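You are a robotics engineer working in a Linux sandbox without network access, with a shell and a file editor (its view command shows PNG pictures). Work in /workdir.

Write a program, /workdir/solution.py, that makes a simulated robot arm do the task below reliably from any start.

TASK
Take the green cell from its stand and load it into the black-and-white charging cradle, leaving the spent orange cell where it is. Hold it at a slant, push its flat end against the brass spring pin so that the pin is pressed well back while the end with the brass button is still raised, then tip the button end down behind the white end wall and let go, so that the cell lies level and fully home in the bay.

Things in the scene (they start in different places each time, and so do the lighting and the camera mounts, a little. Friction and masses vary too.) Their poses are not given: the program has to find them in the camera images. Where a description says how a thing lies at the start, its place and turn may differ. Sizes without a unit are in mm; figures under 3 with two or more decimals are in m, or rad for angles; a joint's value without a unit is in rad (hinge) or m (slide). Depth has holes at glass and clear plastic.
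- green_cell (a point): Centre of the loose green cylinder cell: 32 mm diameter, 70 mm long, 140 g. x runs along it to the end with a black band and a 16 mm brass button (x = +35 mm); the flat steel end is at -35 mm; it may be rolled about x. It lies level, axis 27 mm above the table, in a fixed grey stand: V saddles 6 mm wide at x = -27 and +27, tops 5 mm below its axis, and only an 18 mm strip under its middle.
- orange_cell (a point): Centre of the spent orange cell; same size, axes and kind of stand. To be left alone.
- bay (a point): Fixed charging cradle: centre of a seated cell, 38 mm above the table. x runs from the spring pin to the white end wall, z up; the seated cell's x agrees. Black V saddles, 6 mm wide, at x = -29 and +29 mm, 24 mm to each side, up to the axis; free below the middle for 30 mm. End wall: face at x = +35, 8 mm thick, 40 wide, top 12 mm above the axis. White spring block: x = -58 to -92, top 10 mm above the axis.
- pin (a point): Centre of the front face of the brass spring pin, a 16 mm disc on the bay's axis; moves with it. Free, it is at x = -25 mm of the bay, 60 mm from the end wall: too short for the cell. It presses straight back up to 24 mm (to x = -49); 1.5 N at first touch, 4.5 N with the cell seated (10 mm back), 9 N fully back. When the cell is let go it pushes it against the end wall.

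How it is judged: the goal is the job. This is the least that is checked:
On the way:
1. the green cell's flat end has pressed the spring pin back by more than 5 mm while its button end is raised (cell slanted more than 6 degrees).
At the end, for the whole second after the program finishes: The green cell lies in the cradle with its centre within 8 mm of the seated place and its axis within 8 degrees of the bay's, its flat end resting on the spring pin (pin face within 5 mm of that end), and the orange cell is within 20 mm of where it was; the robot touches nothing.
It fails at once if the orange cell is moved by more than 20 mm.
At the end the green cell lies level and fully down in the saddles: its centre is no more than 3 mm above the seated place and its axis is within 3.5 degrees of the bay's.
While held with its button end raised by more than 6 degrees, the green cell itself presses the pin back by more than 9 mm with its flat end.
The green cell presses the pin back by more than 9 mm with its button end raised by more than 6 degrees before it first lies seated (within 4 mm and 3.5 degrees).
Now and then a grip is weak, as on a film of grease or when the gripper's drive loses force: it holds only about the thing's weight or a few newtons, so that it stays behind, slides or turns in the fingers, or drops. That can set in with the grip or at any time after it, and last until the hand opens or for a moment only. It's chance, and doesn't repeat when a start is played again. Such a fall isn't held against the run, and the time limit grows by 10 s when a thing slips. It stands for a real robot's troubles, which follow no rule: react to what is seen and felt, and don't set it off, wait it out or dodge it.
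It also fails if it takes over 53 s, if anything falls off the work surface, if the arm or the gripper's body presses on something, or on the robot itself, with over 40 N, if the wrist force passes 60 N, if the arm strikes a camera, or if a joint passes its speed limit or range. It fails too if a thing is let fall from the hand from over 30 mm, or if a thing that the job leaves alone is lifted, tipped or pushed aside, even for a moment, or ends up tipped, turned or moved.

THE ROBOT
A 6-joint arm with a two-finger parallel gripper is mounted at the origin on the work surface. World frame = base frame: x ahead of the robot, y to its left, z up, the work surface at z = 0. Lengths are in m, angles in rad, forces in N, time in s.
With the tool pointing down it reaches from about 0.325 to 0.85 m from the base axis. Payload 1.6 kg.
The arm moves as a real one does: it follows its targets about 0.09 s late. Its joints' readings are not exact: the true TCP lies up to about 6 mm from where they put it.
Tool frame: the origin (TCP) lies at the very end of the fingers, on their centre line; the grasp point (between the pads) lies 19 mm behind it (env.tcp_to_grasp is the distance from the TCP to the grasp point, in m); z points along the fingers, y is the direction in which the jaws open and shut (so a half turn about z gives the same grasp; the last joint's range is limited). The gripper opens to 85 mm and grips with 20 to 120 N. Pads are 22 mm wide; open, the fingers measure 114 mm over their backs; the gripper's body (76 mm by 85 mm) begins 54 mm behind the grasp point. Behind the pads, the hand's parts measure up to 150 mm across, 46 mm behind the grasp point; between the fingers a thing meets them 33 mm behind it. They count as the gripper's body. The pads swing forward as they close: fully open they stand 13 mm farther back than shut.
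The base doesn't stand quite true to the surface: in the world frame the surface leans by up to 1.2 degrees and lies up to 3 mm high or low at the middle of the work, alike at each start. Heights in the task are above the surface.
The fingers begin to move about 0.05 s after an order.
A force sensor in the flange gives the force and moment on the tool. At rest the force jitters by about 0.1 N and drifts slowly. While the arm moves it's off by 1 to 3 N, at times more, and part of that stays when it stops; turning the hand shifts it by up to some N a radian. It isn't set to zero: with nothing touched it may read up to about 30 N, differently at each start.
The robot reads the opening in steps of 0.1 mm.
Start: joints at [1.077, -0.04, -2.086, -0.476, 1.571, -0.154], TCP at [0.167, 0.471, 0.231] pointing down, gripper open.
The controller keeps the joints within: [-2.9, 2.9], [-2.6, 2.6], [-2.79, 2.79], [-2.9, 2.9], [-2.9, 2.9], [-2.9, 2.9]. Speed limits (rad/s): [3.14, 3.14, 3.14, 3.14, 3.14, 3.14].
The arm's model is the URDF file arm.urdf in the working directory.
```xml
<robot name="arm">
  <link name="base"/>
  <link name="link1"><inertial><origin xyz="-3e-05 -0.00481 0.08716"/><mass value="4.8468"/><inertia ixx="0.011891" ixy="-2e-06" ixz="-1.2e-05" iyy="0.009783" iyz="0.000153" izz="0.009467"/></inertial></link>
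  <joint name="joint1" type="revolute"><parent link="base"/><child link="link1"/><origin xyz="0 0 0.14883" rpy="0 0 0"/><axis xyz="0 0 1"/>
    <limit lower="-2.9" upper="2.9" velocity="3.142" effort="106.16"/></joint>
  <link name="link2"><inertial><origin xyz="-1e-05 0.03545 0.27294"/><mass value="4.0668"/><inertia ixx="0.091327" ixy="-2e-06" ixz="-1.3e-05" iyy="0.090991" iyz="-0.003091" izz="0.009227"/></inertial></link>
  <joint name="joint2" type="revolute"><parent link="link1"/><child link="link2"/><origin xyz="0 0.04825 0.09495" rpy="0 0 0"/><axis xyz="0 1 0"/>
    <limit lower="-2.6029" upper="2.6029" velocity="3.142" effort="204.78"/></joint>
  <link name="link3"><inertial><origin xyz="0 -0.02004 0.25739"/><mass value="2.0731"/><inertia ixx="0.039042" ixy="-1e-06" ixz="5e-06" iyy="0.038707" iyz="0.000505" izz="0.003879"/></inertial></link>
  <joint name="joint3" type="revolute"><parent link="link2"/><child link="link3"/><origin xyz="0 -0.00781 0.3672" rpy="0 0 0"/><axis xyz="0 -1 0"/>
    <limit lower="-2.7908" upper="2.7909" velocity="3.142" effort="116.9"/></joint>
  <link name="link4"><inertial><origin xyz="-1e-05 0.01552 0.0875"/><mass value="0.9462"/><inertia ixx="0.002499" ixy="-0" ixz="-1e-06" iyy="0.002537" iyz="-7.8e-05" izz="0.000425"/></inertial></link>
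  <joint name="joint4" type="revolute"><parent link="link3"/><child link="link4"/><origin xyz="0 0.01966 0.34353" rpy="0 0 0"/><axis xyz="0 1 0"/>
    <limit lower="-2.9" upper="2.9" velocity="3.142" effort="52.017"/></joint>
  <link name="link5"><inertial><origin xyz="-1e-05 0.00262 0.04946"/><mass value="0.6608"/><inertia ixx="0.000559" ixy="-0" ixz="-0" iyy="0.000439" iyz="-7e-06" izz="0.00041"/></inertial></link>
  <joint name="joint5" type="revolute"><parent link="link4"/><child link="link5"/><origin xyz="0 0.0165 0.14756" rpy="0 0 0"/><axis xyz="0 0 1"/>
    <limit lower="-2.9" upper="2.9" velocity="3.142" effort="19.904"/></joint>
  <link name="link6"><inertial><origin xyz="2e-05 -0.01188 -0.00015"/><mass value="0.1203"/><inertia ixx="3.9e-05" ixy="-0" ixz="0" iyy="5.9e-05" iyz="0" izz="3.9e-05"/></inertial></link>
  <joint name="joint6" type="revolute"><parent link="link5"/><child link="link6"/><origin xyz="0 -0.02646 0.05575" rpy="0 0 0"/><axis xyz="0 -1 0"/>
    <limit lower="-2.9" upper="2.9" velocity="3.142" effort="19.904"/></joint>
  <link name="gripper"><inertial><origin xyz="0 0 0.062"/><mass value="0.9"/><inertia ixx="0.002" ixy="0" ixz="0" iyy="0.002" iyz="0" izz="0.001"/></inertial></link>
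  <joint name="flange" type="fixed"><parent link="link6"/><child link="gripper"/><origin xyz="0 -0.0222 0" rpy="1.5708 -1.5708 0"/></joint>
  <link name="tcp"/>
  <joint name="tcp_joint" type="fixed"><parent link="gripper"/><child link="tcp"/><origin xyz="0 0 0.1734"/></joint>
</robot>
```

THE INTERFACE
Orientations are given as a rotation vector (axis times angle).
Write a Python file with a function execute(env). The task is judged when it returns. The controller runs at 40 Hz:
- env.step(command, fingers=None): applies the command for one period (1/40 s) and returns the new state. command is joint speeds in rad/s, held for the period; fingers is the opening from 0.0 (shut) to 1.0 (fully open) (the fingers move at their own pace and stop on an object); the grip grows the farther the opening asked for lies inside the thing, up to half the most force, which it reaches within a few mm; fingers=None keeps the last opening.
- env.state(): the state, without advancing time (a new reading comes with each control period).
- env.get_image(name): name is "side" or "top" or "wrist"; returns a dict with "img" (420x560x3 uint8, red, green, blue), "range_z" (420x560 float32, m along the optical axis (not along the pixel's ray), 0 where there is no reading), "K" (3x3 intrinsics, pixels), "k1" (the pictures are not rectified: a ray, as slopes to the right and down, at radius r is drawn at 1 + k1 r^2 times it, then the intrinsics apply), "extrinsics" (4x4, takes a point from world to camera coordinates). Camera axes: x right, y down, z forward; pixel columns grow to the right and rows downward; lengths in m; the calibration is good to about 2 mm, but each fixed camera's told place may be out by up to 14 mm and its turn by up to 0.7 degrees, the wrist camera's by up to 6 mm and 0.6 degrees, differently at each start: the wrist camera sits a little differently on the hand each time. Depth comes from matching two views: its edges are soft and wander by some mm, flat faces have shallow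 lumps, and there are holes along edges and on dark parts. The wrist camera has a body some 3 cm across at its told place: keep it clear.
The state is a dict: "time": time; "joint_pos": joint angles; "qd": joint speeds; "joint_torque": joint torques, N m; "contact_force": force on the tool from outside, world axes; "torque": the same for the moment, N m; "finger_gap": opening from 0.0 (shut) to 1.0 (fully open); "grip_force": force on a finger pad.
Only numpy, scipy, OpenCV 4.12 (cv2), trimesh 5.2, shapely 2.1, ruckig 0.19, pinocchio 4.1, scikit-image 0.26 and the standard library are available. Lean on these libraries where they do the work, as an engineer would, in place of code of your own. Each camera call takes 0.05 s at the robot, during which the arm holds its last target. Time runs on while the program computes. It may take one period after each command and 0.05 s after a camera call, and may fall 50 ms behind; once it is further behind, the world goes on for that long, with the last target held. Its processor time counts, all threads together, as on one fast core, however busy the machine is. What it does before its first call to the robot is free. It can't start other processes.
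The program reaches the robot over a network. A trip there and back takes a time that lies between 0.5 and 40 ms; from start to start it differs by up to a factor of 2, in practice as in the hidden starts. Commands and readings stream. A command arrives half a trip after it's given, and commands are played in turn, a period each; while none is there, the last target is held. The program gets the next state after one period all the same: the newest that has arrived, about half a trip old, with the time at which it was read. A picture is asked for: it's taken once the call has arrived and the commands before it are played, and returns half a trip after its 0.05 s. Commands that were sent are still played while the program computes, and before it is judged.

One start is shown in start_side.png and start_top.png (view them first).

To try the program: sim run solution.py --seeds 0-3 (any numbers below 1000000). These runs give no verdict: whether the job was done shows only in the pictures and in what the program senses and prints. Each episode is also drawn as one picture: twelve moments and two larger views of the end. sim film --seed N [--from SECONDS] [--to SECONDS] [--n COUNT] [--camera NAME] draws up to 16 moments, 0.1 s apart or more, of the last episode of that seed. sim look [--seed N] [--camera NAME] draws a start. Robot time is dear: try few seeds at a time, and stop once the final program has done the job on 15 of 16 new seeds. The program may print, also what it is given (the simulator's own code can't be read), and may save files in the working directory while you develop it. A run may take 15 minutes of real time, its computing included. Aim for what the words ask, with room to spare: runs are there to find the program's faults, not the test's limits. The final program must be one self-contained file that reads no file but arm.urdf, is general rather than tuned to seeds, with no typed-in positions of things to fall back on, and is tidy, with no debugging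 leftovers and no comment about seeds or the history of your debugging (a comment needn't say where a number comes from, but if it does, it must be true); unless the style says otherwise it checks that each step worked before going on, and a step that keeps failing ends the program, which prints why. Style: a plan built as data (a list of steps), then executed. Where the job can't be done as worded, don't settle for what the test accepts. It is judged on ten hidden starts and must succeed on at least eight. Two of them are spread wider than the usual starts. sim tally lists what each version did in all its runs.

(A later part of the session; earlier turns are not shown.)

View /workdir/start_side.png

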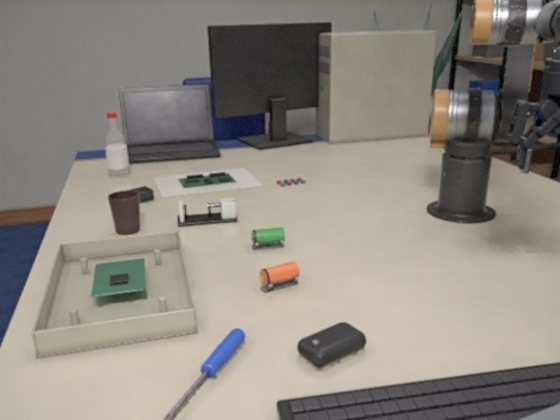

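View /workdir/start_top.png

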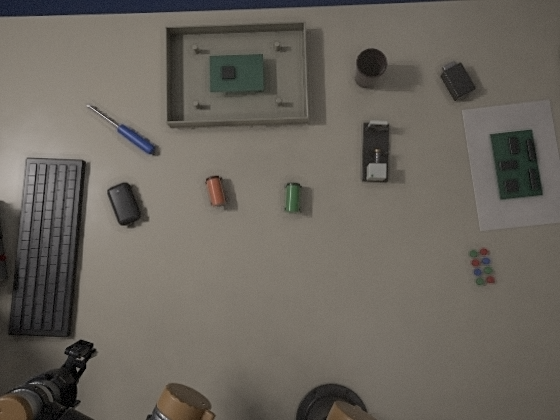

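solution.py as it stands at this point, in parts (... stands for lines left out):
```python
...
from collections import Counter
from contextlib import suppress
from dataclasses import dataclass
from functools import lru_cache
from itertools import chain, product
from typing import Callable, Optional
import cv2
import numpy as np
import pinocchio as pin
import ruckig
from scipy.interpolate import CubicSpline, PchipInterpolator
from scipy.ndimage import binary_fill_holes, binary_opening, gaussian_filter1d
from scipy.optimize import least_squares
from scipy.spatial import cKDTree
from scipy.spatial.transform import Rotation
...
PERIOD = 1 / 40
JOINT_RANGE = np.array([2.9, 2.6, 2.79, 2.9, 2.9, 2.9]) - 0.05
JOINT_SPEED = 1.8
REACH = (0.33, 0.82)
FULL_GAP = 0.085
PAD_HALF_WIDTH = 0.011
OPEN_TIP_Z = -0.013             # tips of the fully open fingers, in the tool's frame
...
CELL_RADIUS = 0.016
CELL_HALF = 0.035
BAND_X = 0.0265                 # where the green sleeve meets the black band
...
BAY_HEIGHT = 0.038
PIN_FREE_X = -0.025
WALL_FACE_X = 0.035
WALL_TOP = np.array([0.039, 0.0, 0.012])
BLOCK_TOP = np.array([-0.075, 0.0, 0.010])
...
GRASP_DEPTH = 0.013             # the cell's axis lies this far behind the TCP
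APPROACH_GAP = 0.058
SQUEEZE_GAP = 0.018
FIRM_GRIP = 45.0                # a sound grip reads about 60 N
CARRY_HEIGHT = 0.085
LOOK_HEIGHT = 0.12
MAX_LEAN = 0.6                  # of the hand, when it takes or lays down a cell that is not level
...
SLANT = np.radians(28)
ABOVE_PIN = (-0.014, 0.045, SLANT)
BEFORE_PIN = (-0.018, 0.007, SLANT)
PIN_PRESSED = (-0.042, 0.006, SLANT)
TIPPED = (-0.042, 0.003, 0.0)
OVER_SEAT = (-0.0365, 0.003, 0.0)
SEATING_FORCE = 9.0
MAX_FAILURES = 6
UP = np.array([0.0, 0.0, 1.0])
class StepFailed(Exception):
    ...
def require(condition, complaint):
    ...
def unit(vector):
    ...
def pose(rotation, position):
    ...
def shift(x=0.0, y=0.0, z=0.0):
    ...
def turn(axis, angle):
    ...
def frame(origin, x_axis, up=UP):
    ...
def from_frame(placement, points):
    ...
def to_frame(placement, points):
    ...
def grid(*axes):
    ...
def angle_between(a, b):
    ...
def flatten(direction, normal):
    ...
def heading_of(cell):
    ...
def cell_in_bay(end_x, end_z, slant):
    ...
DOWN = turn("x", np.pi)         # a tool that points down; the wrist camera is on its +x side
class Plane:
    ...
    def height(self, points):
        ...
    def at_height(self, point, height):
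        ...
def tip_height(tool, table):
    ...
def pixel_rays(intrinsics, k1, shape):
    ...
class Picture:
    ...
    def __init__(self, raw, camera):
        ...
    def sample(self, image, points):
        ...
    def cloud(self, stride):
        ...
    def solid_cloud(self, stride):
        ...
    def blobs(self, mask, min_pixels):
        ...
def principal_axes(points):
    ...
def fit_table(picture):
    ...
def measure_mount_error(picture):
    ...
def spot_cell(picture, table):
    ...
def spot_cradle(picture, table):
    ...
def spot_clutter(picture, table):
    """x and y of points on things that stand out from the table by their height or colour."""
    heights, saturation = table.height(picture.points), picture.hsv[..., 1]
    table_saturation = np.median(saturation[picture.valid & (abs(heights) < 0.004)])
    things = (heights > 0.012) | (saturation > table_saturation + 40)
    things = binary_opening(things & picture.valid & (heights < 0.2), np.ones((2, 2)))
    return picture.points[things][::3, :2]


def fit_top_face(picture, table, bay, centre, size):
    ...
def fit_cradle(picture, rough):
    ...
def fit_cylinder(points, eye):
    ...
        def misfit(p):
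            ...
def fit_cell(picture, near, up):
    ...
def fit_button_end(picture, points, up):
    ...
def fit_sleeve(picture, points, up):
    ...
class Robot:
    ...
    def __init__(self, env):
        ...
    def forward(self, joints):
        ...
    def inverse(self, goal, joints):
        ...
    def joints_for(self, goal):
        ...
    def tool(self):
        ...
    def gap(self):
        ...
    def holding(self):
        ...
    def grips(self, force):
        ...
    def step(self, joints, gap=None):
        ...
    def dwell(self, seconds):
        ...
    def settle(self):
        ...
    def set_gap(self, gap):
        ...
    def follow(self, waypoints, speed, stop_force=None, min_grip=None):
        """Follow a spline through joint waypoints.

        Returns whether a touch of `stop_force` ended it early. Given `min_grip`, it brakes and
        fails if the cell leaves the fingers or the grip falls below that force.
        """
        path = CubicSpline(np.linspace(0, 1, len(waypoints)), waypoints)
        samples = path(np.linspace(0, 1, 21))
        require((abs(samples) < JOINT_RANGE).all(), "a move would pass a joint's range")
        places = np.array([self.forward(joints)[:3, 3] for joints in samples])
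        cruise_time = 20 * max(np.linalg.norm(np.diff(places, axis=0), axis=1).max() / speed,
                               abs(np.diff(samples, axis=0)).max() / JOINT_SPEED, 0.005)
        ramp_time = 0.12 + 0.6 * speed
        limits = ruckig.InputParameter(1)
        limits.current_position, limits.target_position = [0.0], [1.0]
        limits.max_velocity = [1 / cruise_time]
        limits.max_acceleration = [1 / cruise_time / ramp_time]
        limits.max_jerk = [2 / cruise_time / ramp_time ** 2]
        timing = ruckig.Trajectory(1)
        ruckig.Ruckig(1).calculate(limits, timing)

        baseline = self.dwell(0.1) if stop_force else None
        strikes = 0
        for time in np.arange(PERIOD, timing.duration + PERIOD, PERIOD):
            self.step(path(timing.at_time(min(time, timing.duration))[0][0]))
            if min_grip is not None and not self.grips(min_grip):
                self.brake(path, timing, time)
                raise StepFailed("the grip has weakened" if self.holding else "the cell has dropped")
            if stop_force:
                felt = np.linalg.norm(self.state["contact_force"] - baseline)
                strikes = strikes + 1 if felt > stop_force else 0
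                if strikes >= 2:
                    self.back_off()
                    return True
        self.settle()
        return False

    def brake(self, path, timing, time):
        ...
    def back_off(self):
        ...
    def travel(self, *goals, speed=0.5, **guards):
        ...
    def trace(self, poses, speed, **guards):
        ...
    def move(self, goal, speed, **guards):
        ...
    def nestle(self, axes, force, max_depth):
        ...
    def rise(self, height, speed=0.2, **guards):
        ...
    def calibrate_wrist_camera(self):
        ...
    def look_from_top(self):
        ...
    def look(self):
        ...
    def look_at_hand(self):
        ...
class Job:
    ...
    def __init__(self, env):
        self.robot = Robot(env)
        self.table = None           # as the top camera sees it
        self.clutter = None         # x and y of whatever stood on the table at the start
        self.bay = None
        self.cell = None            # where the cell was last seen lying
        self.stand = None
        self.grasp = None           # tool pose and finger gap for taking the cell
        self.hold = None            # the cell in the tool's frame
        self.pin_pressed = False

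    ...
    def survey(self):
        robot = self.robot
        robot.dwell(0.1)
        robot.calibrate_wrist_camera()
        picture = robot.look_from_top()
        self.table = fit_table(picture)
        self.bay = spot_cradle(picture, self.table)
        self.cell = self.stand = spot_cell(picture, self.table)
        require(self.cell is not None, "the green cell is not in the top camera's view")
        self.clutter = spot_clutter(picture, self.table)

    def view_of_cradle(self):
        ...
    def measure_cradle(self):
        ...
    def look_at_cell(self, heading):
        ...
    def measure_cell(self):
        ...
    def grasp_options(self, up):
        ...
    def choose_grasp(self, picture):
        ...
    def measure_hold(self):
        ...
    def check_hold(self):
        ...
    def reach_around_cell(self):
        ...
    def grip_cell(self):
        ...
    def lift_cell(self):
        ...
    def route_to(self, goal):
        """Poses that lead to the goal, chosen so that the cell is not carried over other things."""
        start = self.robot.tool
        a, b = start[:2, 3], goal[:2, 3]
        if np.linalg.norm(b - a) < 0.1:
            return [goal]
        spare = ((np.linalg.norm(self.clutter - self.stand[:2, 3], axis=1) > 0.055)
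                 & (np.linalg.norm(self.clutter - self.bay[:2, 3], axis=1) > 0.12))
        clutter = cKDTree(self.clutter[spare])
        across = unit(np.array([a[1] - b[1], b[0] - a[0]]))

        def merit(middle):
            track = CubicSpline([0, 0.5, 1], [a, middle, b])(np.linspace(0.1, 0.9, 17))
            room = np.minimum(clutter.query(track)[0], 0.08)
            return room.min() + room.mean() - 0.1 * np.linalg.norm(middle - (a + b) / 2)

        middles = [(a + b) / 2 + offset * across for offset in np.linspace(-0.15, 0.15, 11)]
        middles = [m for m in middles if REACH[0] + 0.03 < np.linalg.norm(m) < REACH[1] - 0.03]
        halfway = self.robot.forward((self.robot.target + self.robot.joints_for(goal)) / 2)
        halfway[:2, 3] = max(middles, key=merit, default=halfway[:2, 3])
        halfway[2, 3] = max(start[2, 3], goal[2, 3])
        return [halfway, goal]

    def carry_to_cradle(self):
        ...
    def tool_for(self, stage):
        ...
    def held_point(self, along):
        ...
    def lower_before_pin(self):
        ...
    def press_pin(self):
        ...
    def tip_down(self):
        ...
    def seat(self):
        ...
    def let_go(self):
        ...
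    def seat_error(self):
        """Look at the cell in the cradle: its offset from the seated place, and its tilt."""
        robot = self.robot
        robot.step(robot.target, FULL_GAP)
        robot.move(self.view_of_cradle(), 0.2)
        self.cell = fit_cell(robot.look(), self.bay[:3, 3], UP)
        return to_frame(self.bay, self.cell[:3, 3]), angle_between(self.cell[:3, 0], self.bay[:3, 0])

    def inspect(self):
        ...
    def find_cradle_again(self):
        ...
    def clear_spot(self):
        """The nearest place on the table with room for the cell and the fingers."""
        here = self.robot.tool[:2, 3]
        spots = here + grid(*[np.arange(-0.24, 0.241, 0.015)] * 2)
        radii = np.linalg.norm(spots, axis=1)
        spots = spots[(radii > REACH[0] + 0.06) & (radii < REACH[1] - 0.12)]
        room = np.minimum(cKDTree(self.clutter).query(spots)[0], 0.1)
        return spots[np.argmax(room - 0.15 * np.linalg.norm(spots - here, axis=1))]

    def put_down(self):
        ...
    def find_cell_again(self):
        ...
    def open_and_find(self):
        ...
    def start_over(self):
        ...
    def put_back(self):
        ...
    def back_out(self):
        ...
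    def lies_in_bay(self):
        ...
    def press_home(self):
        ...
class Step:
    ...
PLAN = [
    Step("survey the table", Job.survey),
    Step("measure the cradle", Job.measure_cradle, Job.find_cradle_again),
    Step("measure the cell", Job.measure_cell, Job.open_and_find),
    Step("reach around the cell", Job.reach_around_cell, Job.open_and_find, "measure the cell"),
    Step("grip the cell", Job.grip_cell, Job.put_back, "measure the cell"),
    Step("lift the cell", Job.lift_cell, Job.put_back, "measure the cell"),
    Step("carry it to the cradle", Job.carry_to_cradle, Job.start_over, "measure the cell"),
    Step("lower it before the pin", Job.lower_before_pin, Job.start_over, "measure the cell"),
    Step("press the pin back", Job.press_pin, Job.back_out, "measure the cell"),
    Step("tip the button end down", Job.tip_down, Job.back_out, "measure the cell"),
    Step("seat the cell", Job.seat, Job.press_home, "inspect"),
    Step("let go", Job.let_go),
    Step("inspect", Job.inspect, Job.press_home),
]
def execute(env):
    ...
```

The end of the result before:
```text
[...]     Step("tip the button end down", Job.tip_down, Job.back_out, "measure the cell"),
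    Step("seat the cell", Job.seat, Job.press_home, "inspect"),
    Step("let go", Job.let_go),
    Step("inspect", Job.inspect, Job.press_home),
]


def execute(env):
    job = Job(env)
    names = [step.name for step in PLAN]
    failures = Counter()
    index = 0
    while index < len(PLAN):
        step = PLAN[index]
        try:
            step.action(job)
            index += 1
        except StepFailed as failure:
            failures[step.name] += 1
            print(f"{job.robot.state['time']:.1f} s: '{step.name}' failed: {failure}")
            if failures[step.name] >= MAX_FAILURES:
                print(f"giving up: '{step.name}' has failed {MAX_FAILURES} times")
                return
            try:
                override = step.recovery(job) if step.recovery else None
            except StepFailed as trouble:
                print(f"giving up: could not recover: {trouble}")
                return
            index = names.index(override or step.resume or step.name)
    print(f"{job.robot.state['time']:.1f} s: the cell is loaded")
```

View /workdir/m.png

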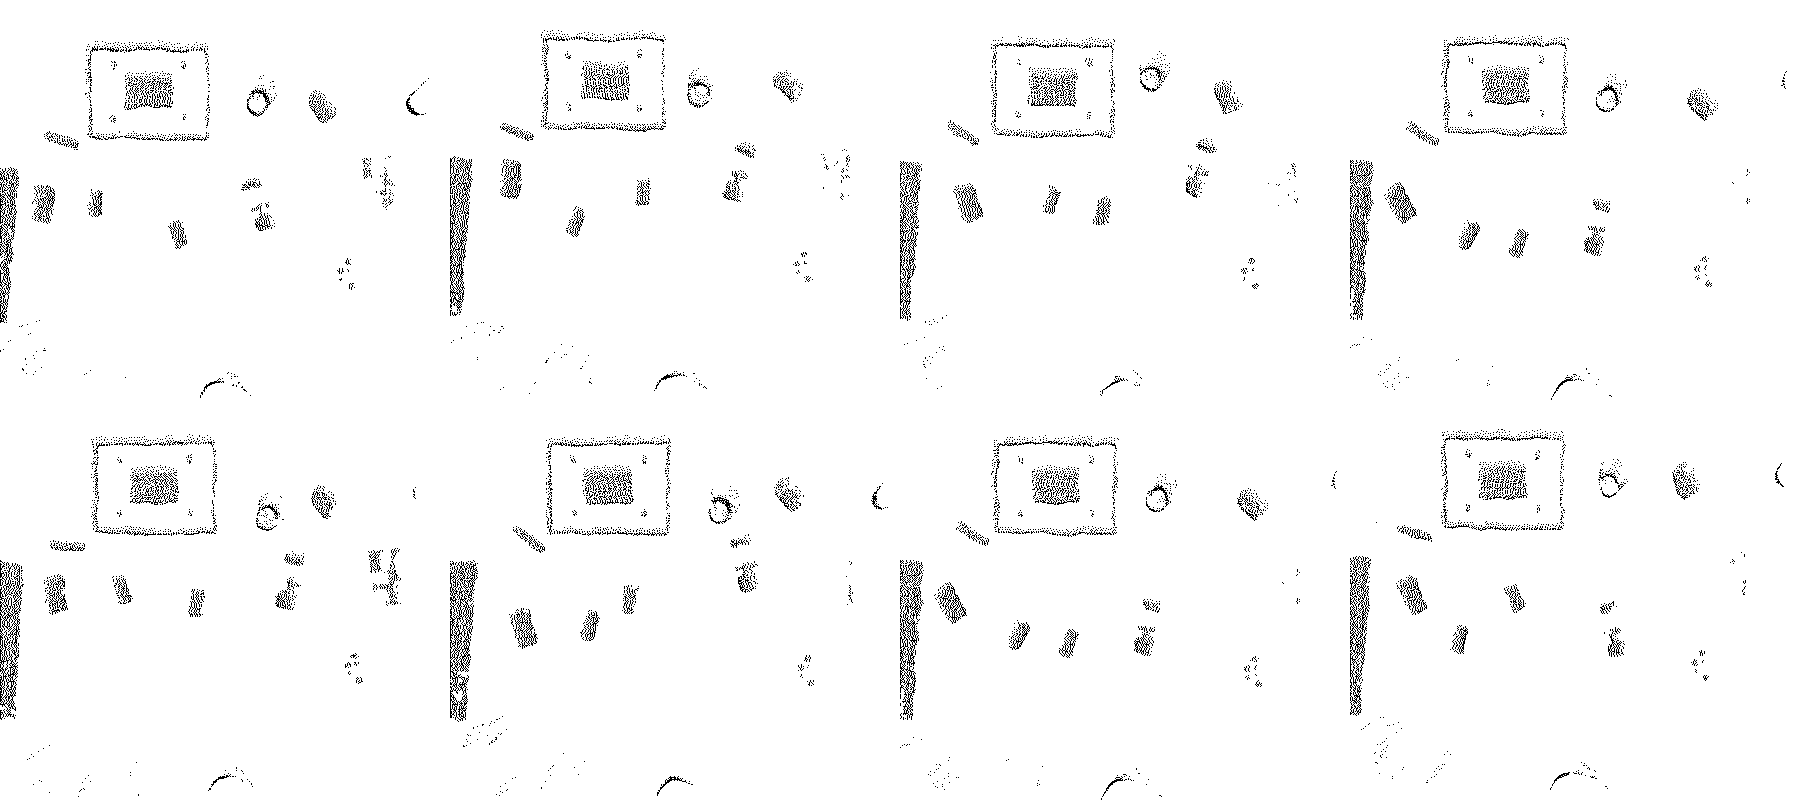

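```bash
cd /workdir; python3 - <<'E'
s=open('solution.py').read()
def rep(a,b,n=1):
    global s
    assert s.count(a)==n,(a,s.count(a))
    s=s.replace(a,b)
rep('''        self.clutter = None         # x and y of whatever stood on the table at the start
''','''        self.clutter = None         # search tree of whatever stood on the table at the start
        self.bystanders = None      # the same without the green cell and the cradle
''')
rep("        self.stand = None\n","")
rep("self.cell = self.stand = spot_cell","self.cell = spot_cell")
rep('''        self.clutter = spot_clutter(picture, self.table)
''','''        points = spot_clutter(picture, self.table)
        x, y, _ = to_frame(self.bay, points).T
        on_cradle = (x > -0.11) & (x < 0.06) & (abs(y) < 0.045)
        on_cell = np.linalg.norm(points - self.cell[:3, 3], axis=1) < 0.06
        self.clutter = cKDTree(points[:, :2])
        self.bystanders = cKDTree(points[~on_cradle & ~on_cell, :2])
''')
rep('"""x and y of points on things','"""Points on things')
rep("[things][::3, :2]","[things][::3]")
rep('''        spare = ((np.linalg.norm(self.clutter - self.stand[:2, 3], axis=1) > 0.055)
                 & (np.linalg.norm(self.clutter - self.bay[:2, 3], axis=1) > 0.12))
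        clutter = cKDTree(self.clutter[spare])
''','')
rep("np.minimum(clutter.query(track)","np.minimum(self.bystanders.query(track)")
rep("cKDTree(self.clutter).query","self.clutter.query")
rep('''        return to_frame(self.bay, self.cell[:3, 3]), angle_between(self.cell[:3, 0], self.bay[:3, 0])''','''        tilt = angle_between(self.cell[:3, 0], self.bay[:3, 0])
        return to_frame(self.bay, self.cell[:3, 3]), tilt''')
rep('"the grip has weakened" if self.holding else "the cell has dropped"','"the grip has weakened" if self.holding else "the cell has fallen"')
rep('"the cell has fallen"','"the cell has fallen"')
open('solution.py','w').write(s)
E
awk 'length>100{print FILENAME": "FNR}' solution.py; sim run solution.py --seeds 100-107
```

```text
seed 100: ran (21.29 s)
  peaks (forces smoothed over 0.04 s; joint_speed as a share of its limit): {'wrist_N': 8.23, 'joint_speed': 0.32}
  printed:
    the pin is 16.1 mm back and pushes with 6.7 N
    the cell lies [ 0.7 -0.  -0.8] mm and 0.1 degrees from the seated pose
    19.9 s: the cell is loaded
seed 101: ran (21.71 s)
  peaks (forces smoothed over 0.04 s; joint_speed as a share of its limit): {'wrist_N': 7.73, 'joint_speed': 0.32}
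  printed:
    the pin is 15.5 mm back and pushes with 7.2 N
    the cell lies [ 0.9  0.2 -0.2] mm and 0.3 degrees from the seated pose
    20.3 s: the cell is loaded
seed 102: ran (25.72 s)
  peaks (forces smoothed over 0.04 s; joint_speed as a share of its limit): {'wrist_N': 7.96, 'joint_speed': 0.33}
  printed:
    8.8 s: 'lift the cell' failed: the grip has weakened
    the pin is 15.8 mm back and pushes with 6.7 N
    the cell lies [ 0.6  0.1 -0.5] mm and 0.4 degrees from the seated pose
    24.3 s: the cell is loaded
seed 103: ran (21.21 s)
  peaks (forces smoothed over 0.04 s; joint_speed as a share of its limit): {'wrist_N': 9.99, 'joint_speed': 0.38}
  printed:
    the pin is 14.9 mm back and pushes with 7.2 N
    the cell lies [ 0.6 -0.3 -0.4] mm and 0.2 degrees from the seated pose
    19.8 s: the cell is loaded
seed 104: ran (20.76 s)
  peaks (forces smoothed over 0.04 s; joint_speed as a share of its limit): {'wrist_N': 7.92, 'joint_speed': 0.31}
  printed:
    the pin is 15.8 mm back and pushes with 7.5 N
    the cell lies [ 0.8 -0.2 -0.5] mm and 0.3 degrees from the seated pose
    19.4 s: the cell is loaded
seed 105: ran (22.67 s)
  peaks (forces smoothed over 0.04 s; joint_speed as a share of its limit): {'wrist_N': 7.86, 'joint_speed': 0.31}
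  printed:
    the pin is 15.9 mm back and pushes with 6.9 N
    the cell lies [ 0.6  0.2 -0.5] mm and 0.4 degrees from the seated pose
    21.3 s: the cell is loaded
seed 106: ran (20.69 s)
  peaks (forces smoothed over 0.04 s; joint_speed as a share of its limit): {'wrist_N': 8.69, 'joint_speed': 0.42}
  printed:
    the pin is 15.5 mm back and pushes with 6.2 N
    the cell lies [ 0.5  0.1 -0.9] mm and 0.6 degrees from the seated pose
    19.3 s: the cell is loaded
seed 107: ran (22.17 s)
  peaks (forces smoothed over 0.04 s; joint_speed as a share of its limit): {'wrist_N': 8.64, 'joint_speed': 0.3}
  printed:
    8.8 s: 'carry it to the cradle' failed: the grip has weakened
    the pin is 16.3 mm back and pushes with 6.1 N
    the cell lies [ 0.5  0.  -0.8] mm and 0.3 degrees from the seated pose
    20.8 s: the cell is loaded
seed 100 drawn, picture: /workdir/pics/film_31_100.png
seed 101 drawn, picture: /workdir/pics/film_31_101.png
seed 102 drawn, picture: /workdir/pics/film_31_102.png
seed 103 drawn, picture: /workdir/pics/film_31_103.png
seed 104 drawn, picture: /workdir/pics/film_31_104.png
seed 105 drawn, picture: /workdir/pics/film_31_105.png
seed 106 drawn, picture: /workdir/pics/film_31_106.png
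seed 107 drawn, picture: /workdir/pics/film_31_107.png
8 run
```

```bash
cd /workdir; sim run solution.py --seeds 108-115; python3 - <<'E'
import cv2,glob,numpy as np
I=[]
for s in range(100,116):
    im=cv2.imread(sorted(glob.glob(f'pics/film_*_{s}.png'))[-1]);h=im.shape[0]
    I.append(np.hstack([im[h-450:h-50,190:420],cv2.resize(im[h-450:h-150,680:1130],(345,230)).repeat(1,0)[:0].reshape(0,0,3)]) if 0 else im[h-420:h-60,190:420])
cv2.imwrite('m.png',np.vstack([np.hstack(I[:8]),np.hstack(I[8:])]))
E
sim film --seed 104 --from 12 --to 19 --n 16 --camera side
```

View /workdir/m.png

```text
seed 108: ran (25.47 s)
  peaks (forces smoothed over 0.04 s; joint_speed as a share of its limit): {'wrist_N': 8.23, 'joint_speed': 0.32}
  printed:
    8.0 s: 'lift the cell' failed: the grip has weakened
    12.3 s: 'carry it to the cradle' failed: the grip has weakened
    the pin is 15.9 mm back and pushes with 7.3 N
    the cell lies [-0.  -0.3 -0.2] mm and 0.6 degrees from the seated pose
    24.1 s: the cell is loaded
seed 109: ran (24.06 s)
  peaks (forces smoothed over 0.04 s; joint_speed as a share of its limit): {'wrist_N': 7.71, 'joint_speed': 0.32}
  printed:
    8.0 s: 'lift the cell' failed: the grip has weakened
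    12.6 s: 'carry it to the cradle' failed: the grip has weakened
    the pin is 15.8 mm back and pushes with 6.2 N
    the cell lies [ 0.4 -0.1 -0.2] mm and 0.5 degrees from the seated pose
    22.7 s: the cell is loaded
seed 110: ran (20.45 s)
  peaks (forces smoothed over 0.04 s; joint_speed as a share of its limit): {'wrist_N': 7.16, 'joint_speed': 0.33}
  printed:
    the pin is 16.2 mm back and pushes with 6.9 N
    the cell lies [ 0.4  0.  -0.4] mm and 0.4 degrees from the seated pose
    19.1 s: the cell is loaded
seed 111: ran (21.23 s)
  peaks (forces smoothed over 0.04 s; joint_speed as a share of its limit): {'wrist_N': 7.97, 'joint_speed': 0.3}
  printed:
    the pin is 15.5 mm back and pushes with 7.7 N
    the cell lies [ 0.4 -0.3 -0.2] mm and 0.3 degrees from the seated pose
    19.8 s: the cell is loaded
seed 112: ran (22.16 s)
  peaks (forces smoothed over 0.04 s; joint_speed as a share of its limit): {'wrist_N': 8.61, 'joint_speed': 0.32}
  printed:
    the pin is 16.1 mm back and pushes with 6.3 N
    the cell lies [ 0.5  0.  -0.5] mm and 0.4 degrees from the seated pose
    20.8 s: the cell is loaded
seed 113: ran (23.92 s)
  peaks (forces smoothed over 0.04 s; joint_speed as a share of its limit): {'wrist_N': 7.59, 'joint_speed': 0.32}
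  printed:
    the pin is 15.6 mm back and pushes with 6.6 N
    the cell lies [ 0.2  0.2 -0.6] mm and 0.8 degrees from the seated pose
    22.5 s: the cell is loaded
seed 114: ran (20.67 s)
  peaks (forces smoothed over 0.04 s; joint_speed as a share of its limit): {'wrist_N': 7.75, 'joint_speed': 0.42}
  printed:
    the pin is 15.2 mm back and pushes with 6.3 N
    the cell lies [ 0.5  0.1 -0.4] mm and 0.3 degrees from the seated pose
    19.3 s: the cell is loaded
seed 115: ran (33.88 s)
  peaks (forces smoothed over 0.04 s; joint_speed as a share of its limit): {'wrist_N': 7.87, 'joint_speed': 0.44}
  printed:
    9.9 s: 'carry it to the cradle' failed: the grip has weakened
    the pin is 16.0 mm back and pushes with 7.0 N
    the cell lies [ 0.1  0.3 -0.1] mm and 0.5 degrees from the seated pose
    32.5 s: the cell is loaded
seed 108 drawn, picture: /workdir/pics/film_39_108.png
seed 109 drawn, picture: /workdir/pics/film_39_109.png
seed 110 drawn, picture: /workdir/pics/film_39_110.png
seed 111 drawn, picture: /workdir/pics/film_39_111.png
seed 112 drawn, picture: /workdir/pics/film_39_112.png
seed 113 drawn, picture: /workdir/pics/film_39_113.png
seed 114 drawn, picture: /workdir/pics/film_39_114.png
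seed 115 drawn, picture: /workdir/pics/film_39_115.png
8 run
picture: /workdir/pics/part_1_104.png
```

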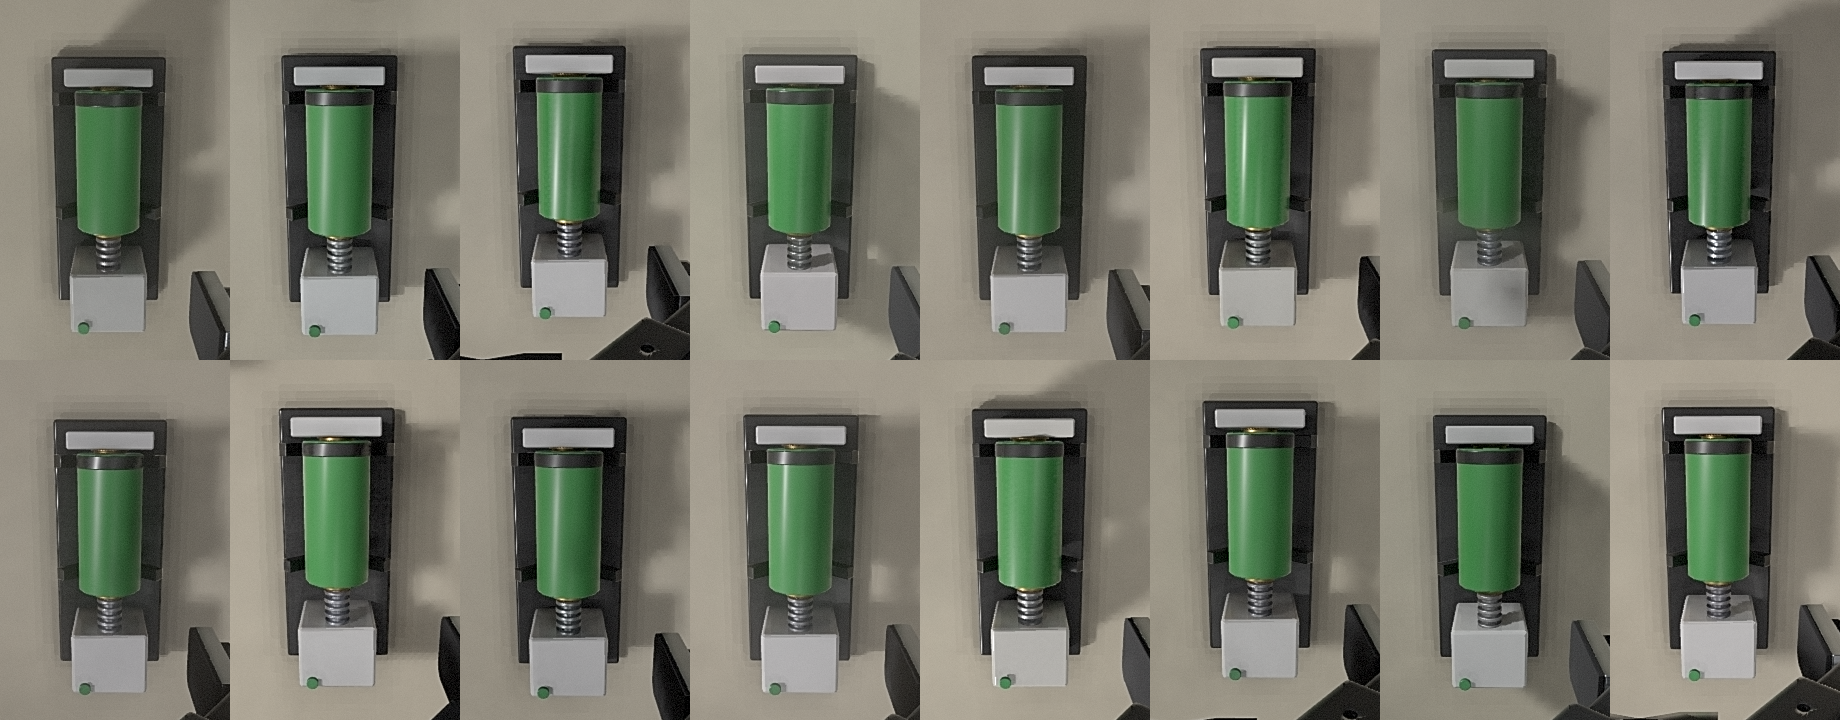

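View /workdir/pics/part_1_104.png

View /workdir/pics/film_39_115.png

```bash
cd /workdir; sim tally; grep -n "open(\|pickle\|seed" solution.py; grep -n "#" solution.py | cut -c1-130; rm -rf data m.png m2.png m3.png __pycache__
```

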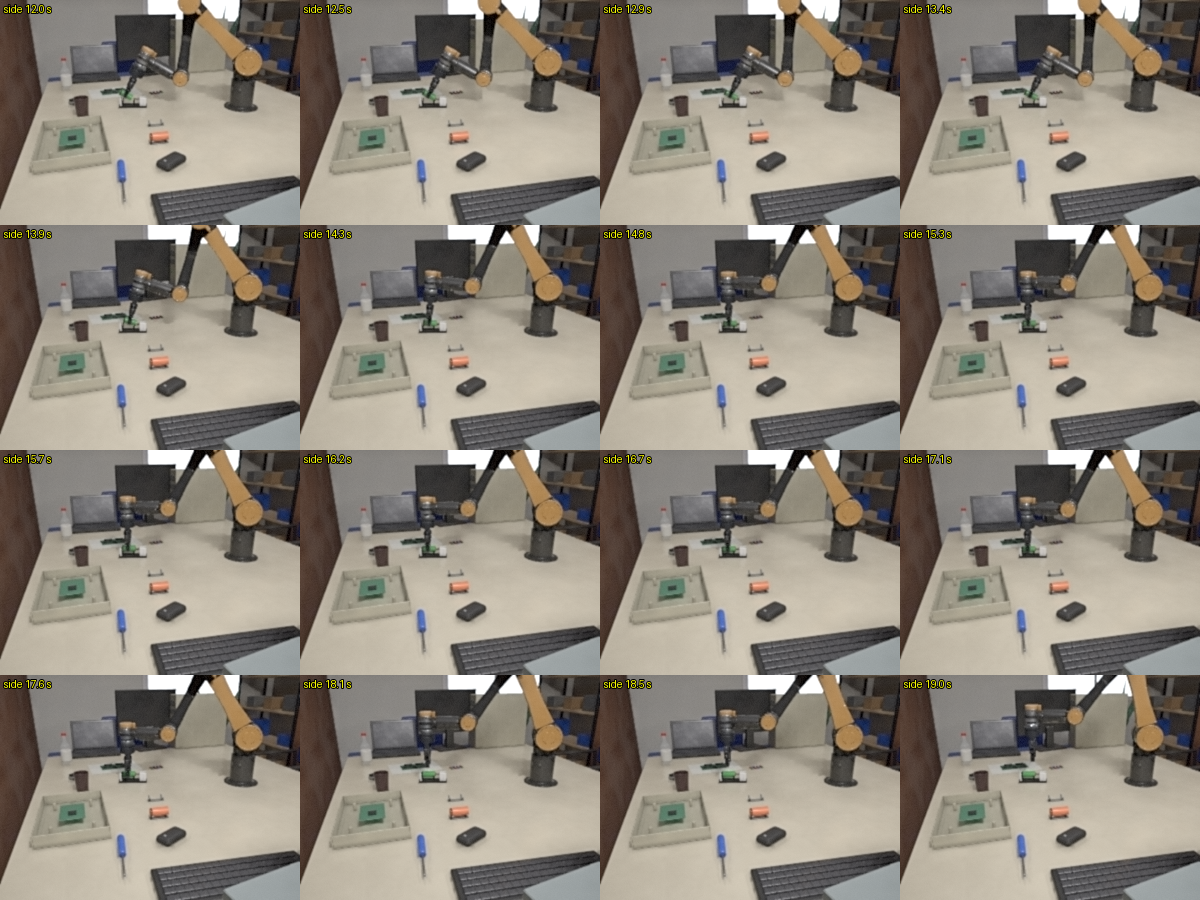

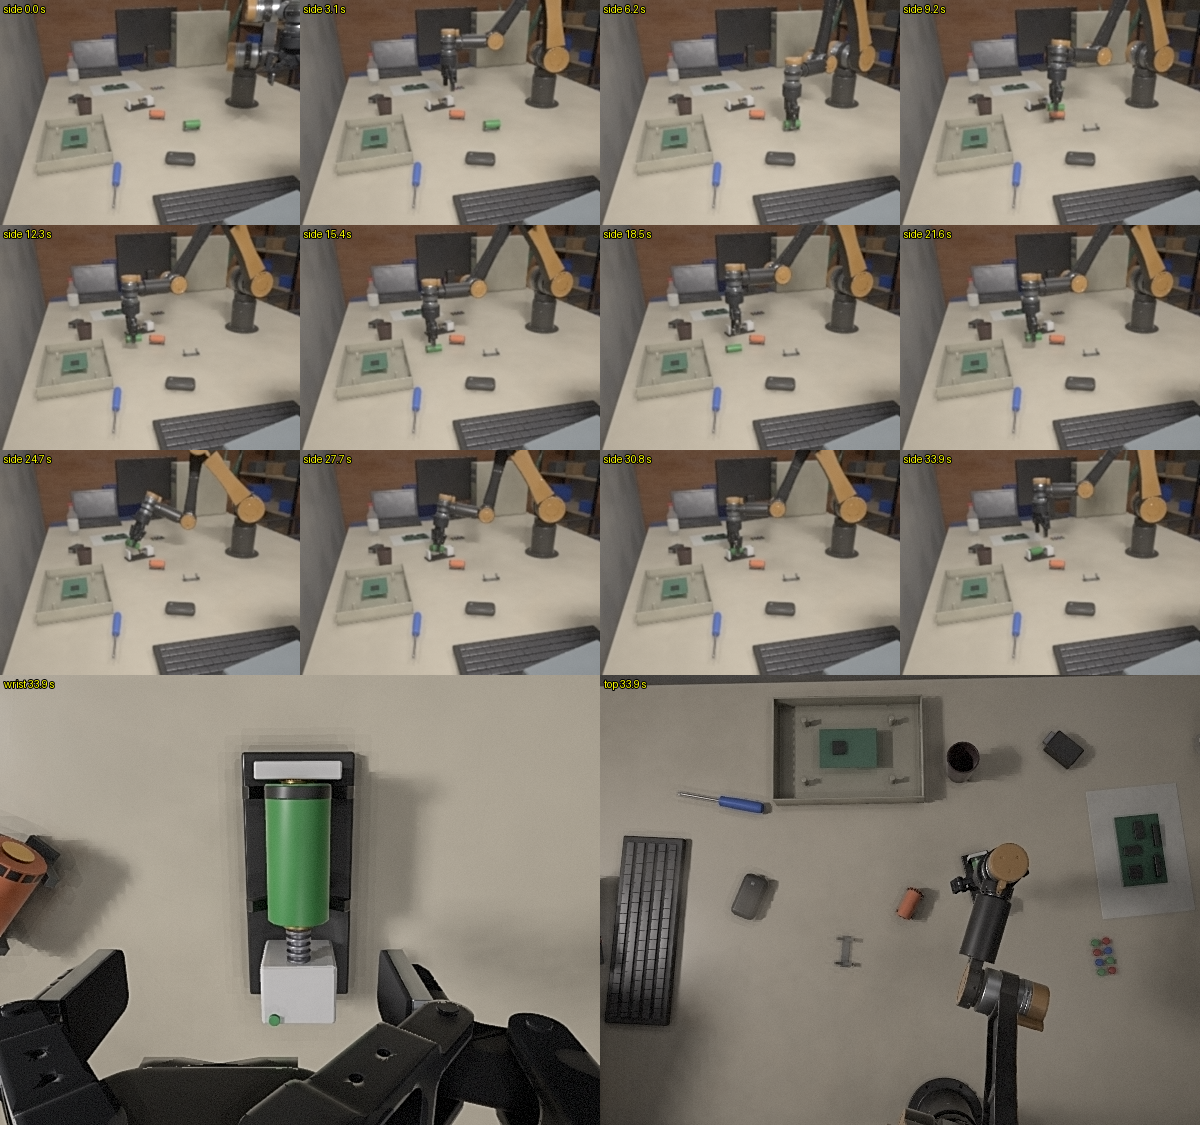

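```text
versions 1-2: 7 runs
version 3, dev/t.py: 2 runs, on seeds 0-1; peak wrist force 9 N, highest fall 0 mm, largest shift of a thing to be left alone 0 mm
version 4, dev/t.py: 4 runs, on seeds 1-4; peak wrist force 22 N, highest fall 0 mm, largest shift of a thing to be left alone 0 mm
version 5, dev/f1.py: 2 runs, on seeds 5-6; peak wrist force 9 N, highest fall 66 mm, largest shift of a thing to be left alone 0 mm
version 6, dev/f2.py: 1 runs, on seeds 7; peak wrist force 50 N, highest fall 1 mm, largest shift of a thing to be left alone 0 mm
version 7, dev/f1.py: 1 runs, on seeds 5; peak wrist force 64 N, highest fall 34 mm, largest shift of a thing to be left alone 0 mm
version 8, dev/f2.py: 1 runs, on seeds 8; peak wrist force 35 N, highest fall 3 mm, largest shift of a thing to be left alone 0 mm
version 9, dev/f3.py: 1 runs, on seeds 9; peak wrist force 16 N, highest fall 4 mm, largest shift of a thing to be left alone 0 mm
version 10, dev/f1.py: 1 runs, on seeds 5; peak wrist force 12 N, highest fall 28 mm, largest shift of a thing to be left alone 0 mm
version 11, dev/f3.py: 1 runs, on seeds 9; peak wrist force 60 N, highest fall 5 mm, largest shift of a thing to be left alone 0 mm
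version 12, dev/f3.py: 1 runs, on seeds 9; peak wrist force 10 N, highest fall 5 mm, largest shift of a thing to be left alone 0 mm
version 13, dev/f4.py: 1 runs, on seeds 10; peak wrist force 8 N, highest fall 0 mm, largest shift of a thing to be left alone 0 mm
version 14, solution.py as it stands: 16 runs, on seeds 100-115; peak wrist force 10 N, highest fall 0 mm, largest shift of a thing to be left alone 0 mm
443:        seed = self.home.copy()
444:        seed[0] = np.arctan2(goal[1, 3], goal[0, 3])
445:        seed[5] = (seed[0] - np.arctan2(goal[1, 0], goal[0, 0]) + np.pi) % (2 * np.pi) - np.pi
446:        joints = self.inverse(goal, seed)
29:# Robot
36:OPEN_TIP_Z = -0.013             # tips of the fully open fingers, in the tool's frame
38:# Cell, in its own frame
41:BAND_X = 0.0265                 # where the green sleeve meets the black band
43:# Cradle, in the bay's frame
50:# Holding
51:GRASP_DEPTH = 0.013             # the cell's axis lies this far behind the TCP
54:FIRM_GRIP = 45.0                # a sound grip reads about 60 N
57:MAX_LEAN = 0.6                  # of the hand, when it takes or lays down a cell that is not level
59:# Loading: x and z of the centre of the cell's flat end in the bay's frame, and the cell's slant
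81:# ---------------------------------------------------------------- geometry
138:DOWN = turn("x", np.pi)         # a tool that points down; the wrist camera is on its +x side
158:# ---------------------------------------------------------------- vision
239:        # The dark outline of each pad's tip gives y, and the outlines' spacing gives z.
248:        # The depth of the pads' flanks, which face the camera, gives x.
310:        # Sliding each point along its ray onto the face takes out the noise of the depth.
382:    # Walk along the side that faces the camera to where the green gives way to the black band.
405:# ---------------------------------------------------------------- robot
422:    # Kinematics
466:    # Motion
557:        # Commands are speeds, so the controller's own target is known only from where the arm
558:        # comes to rest. Averaging over the rests takes out the joints' friction.
582:        mobility = np.array([0, 0.0009, 0.0006])        # m/s per N
602:    # Cameras
623:# ---------------------------------------------------------------- the job
630:        self.table = None           # as the top camera sees it
631:        self.clutter = None         # search tree of whatever stood on the table at the start
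632:        self.bystanders = None      # the same without the green cell and the cradle
634:        self.cell = None            # where the cell was last seen lying
635:        self.grasp = None           # tool pose and finger gap for taking the cell
636:        self.hold = None            # the cell in the tool's frame
639:    # Finding things
666:                break       # otherwise the view was off centre, and a finger may have been in it
714:            flare = np.maximum(-z, 0)       # the fingers get wider and thicker towards the hand
722:    # Taking the cell
779:    # Loading it
843:    # Recoveries. Each may return the name of a step that overrides where the plan resumes.
865:            hold = shift(z=0.02) @ turn("y", np.pi / 2)     # the worst case: hanging by one end
931:            return "lift the cell"      # sound again; the hold is measured before the carry
978:    recovery: Optional[Callable] = None     # run when the action fails
979:    resume: Optional[str] = None            # the step to go on with then; by default the same
```

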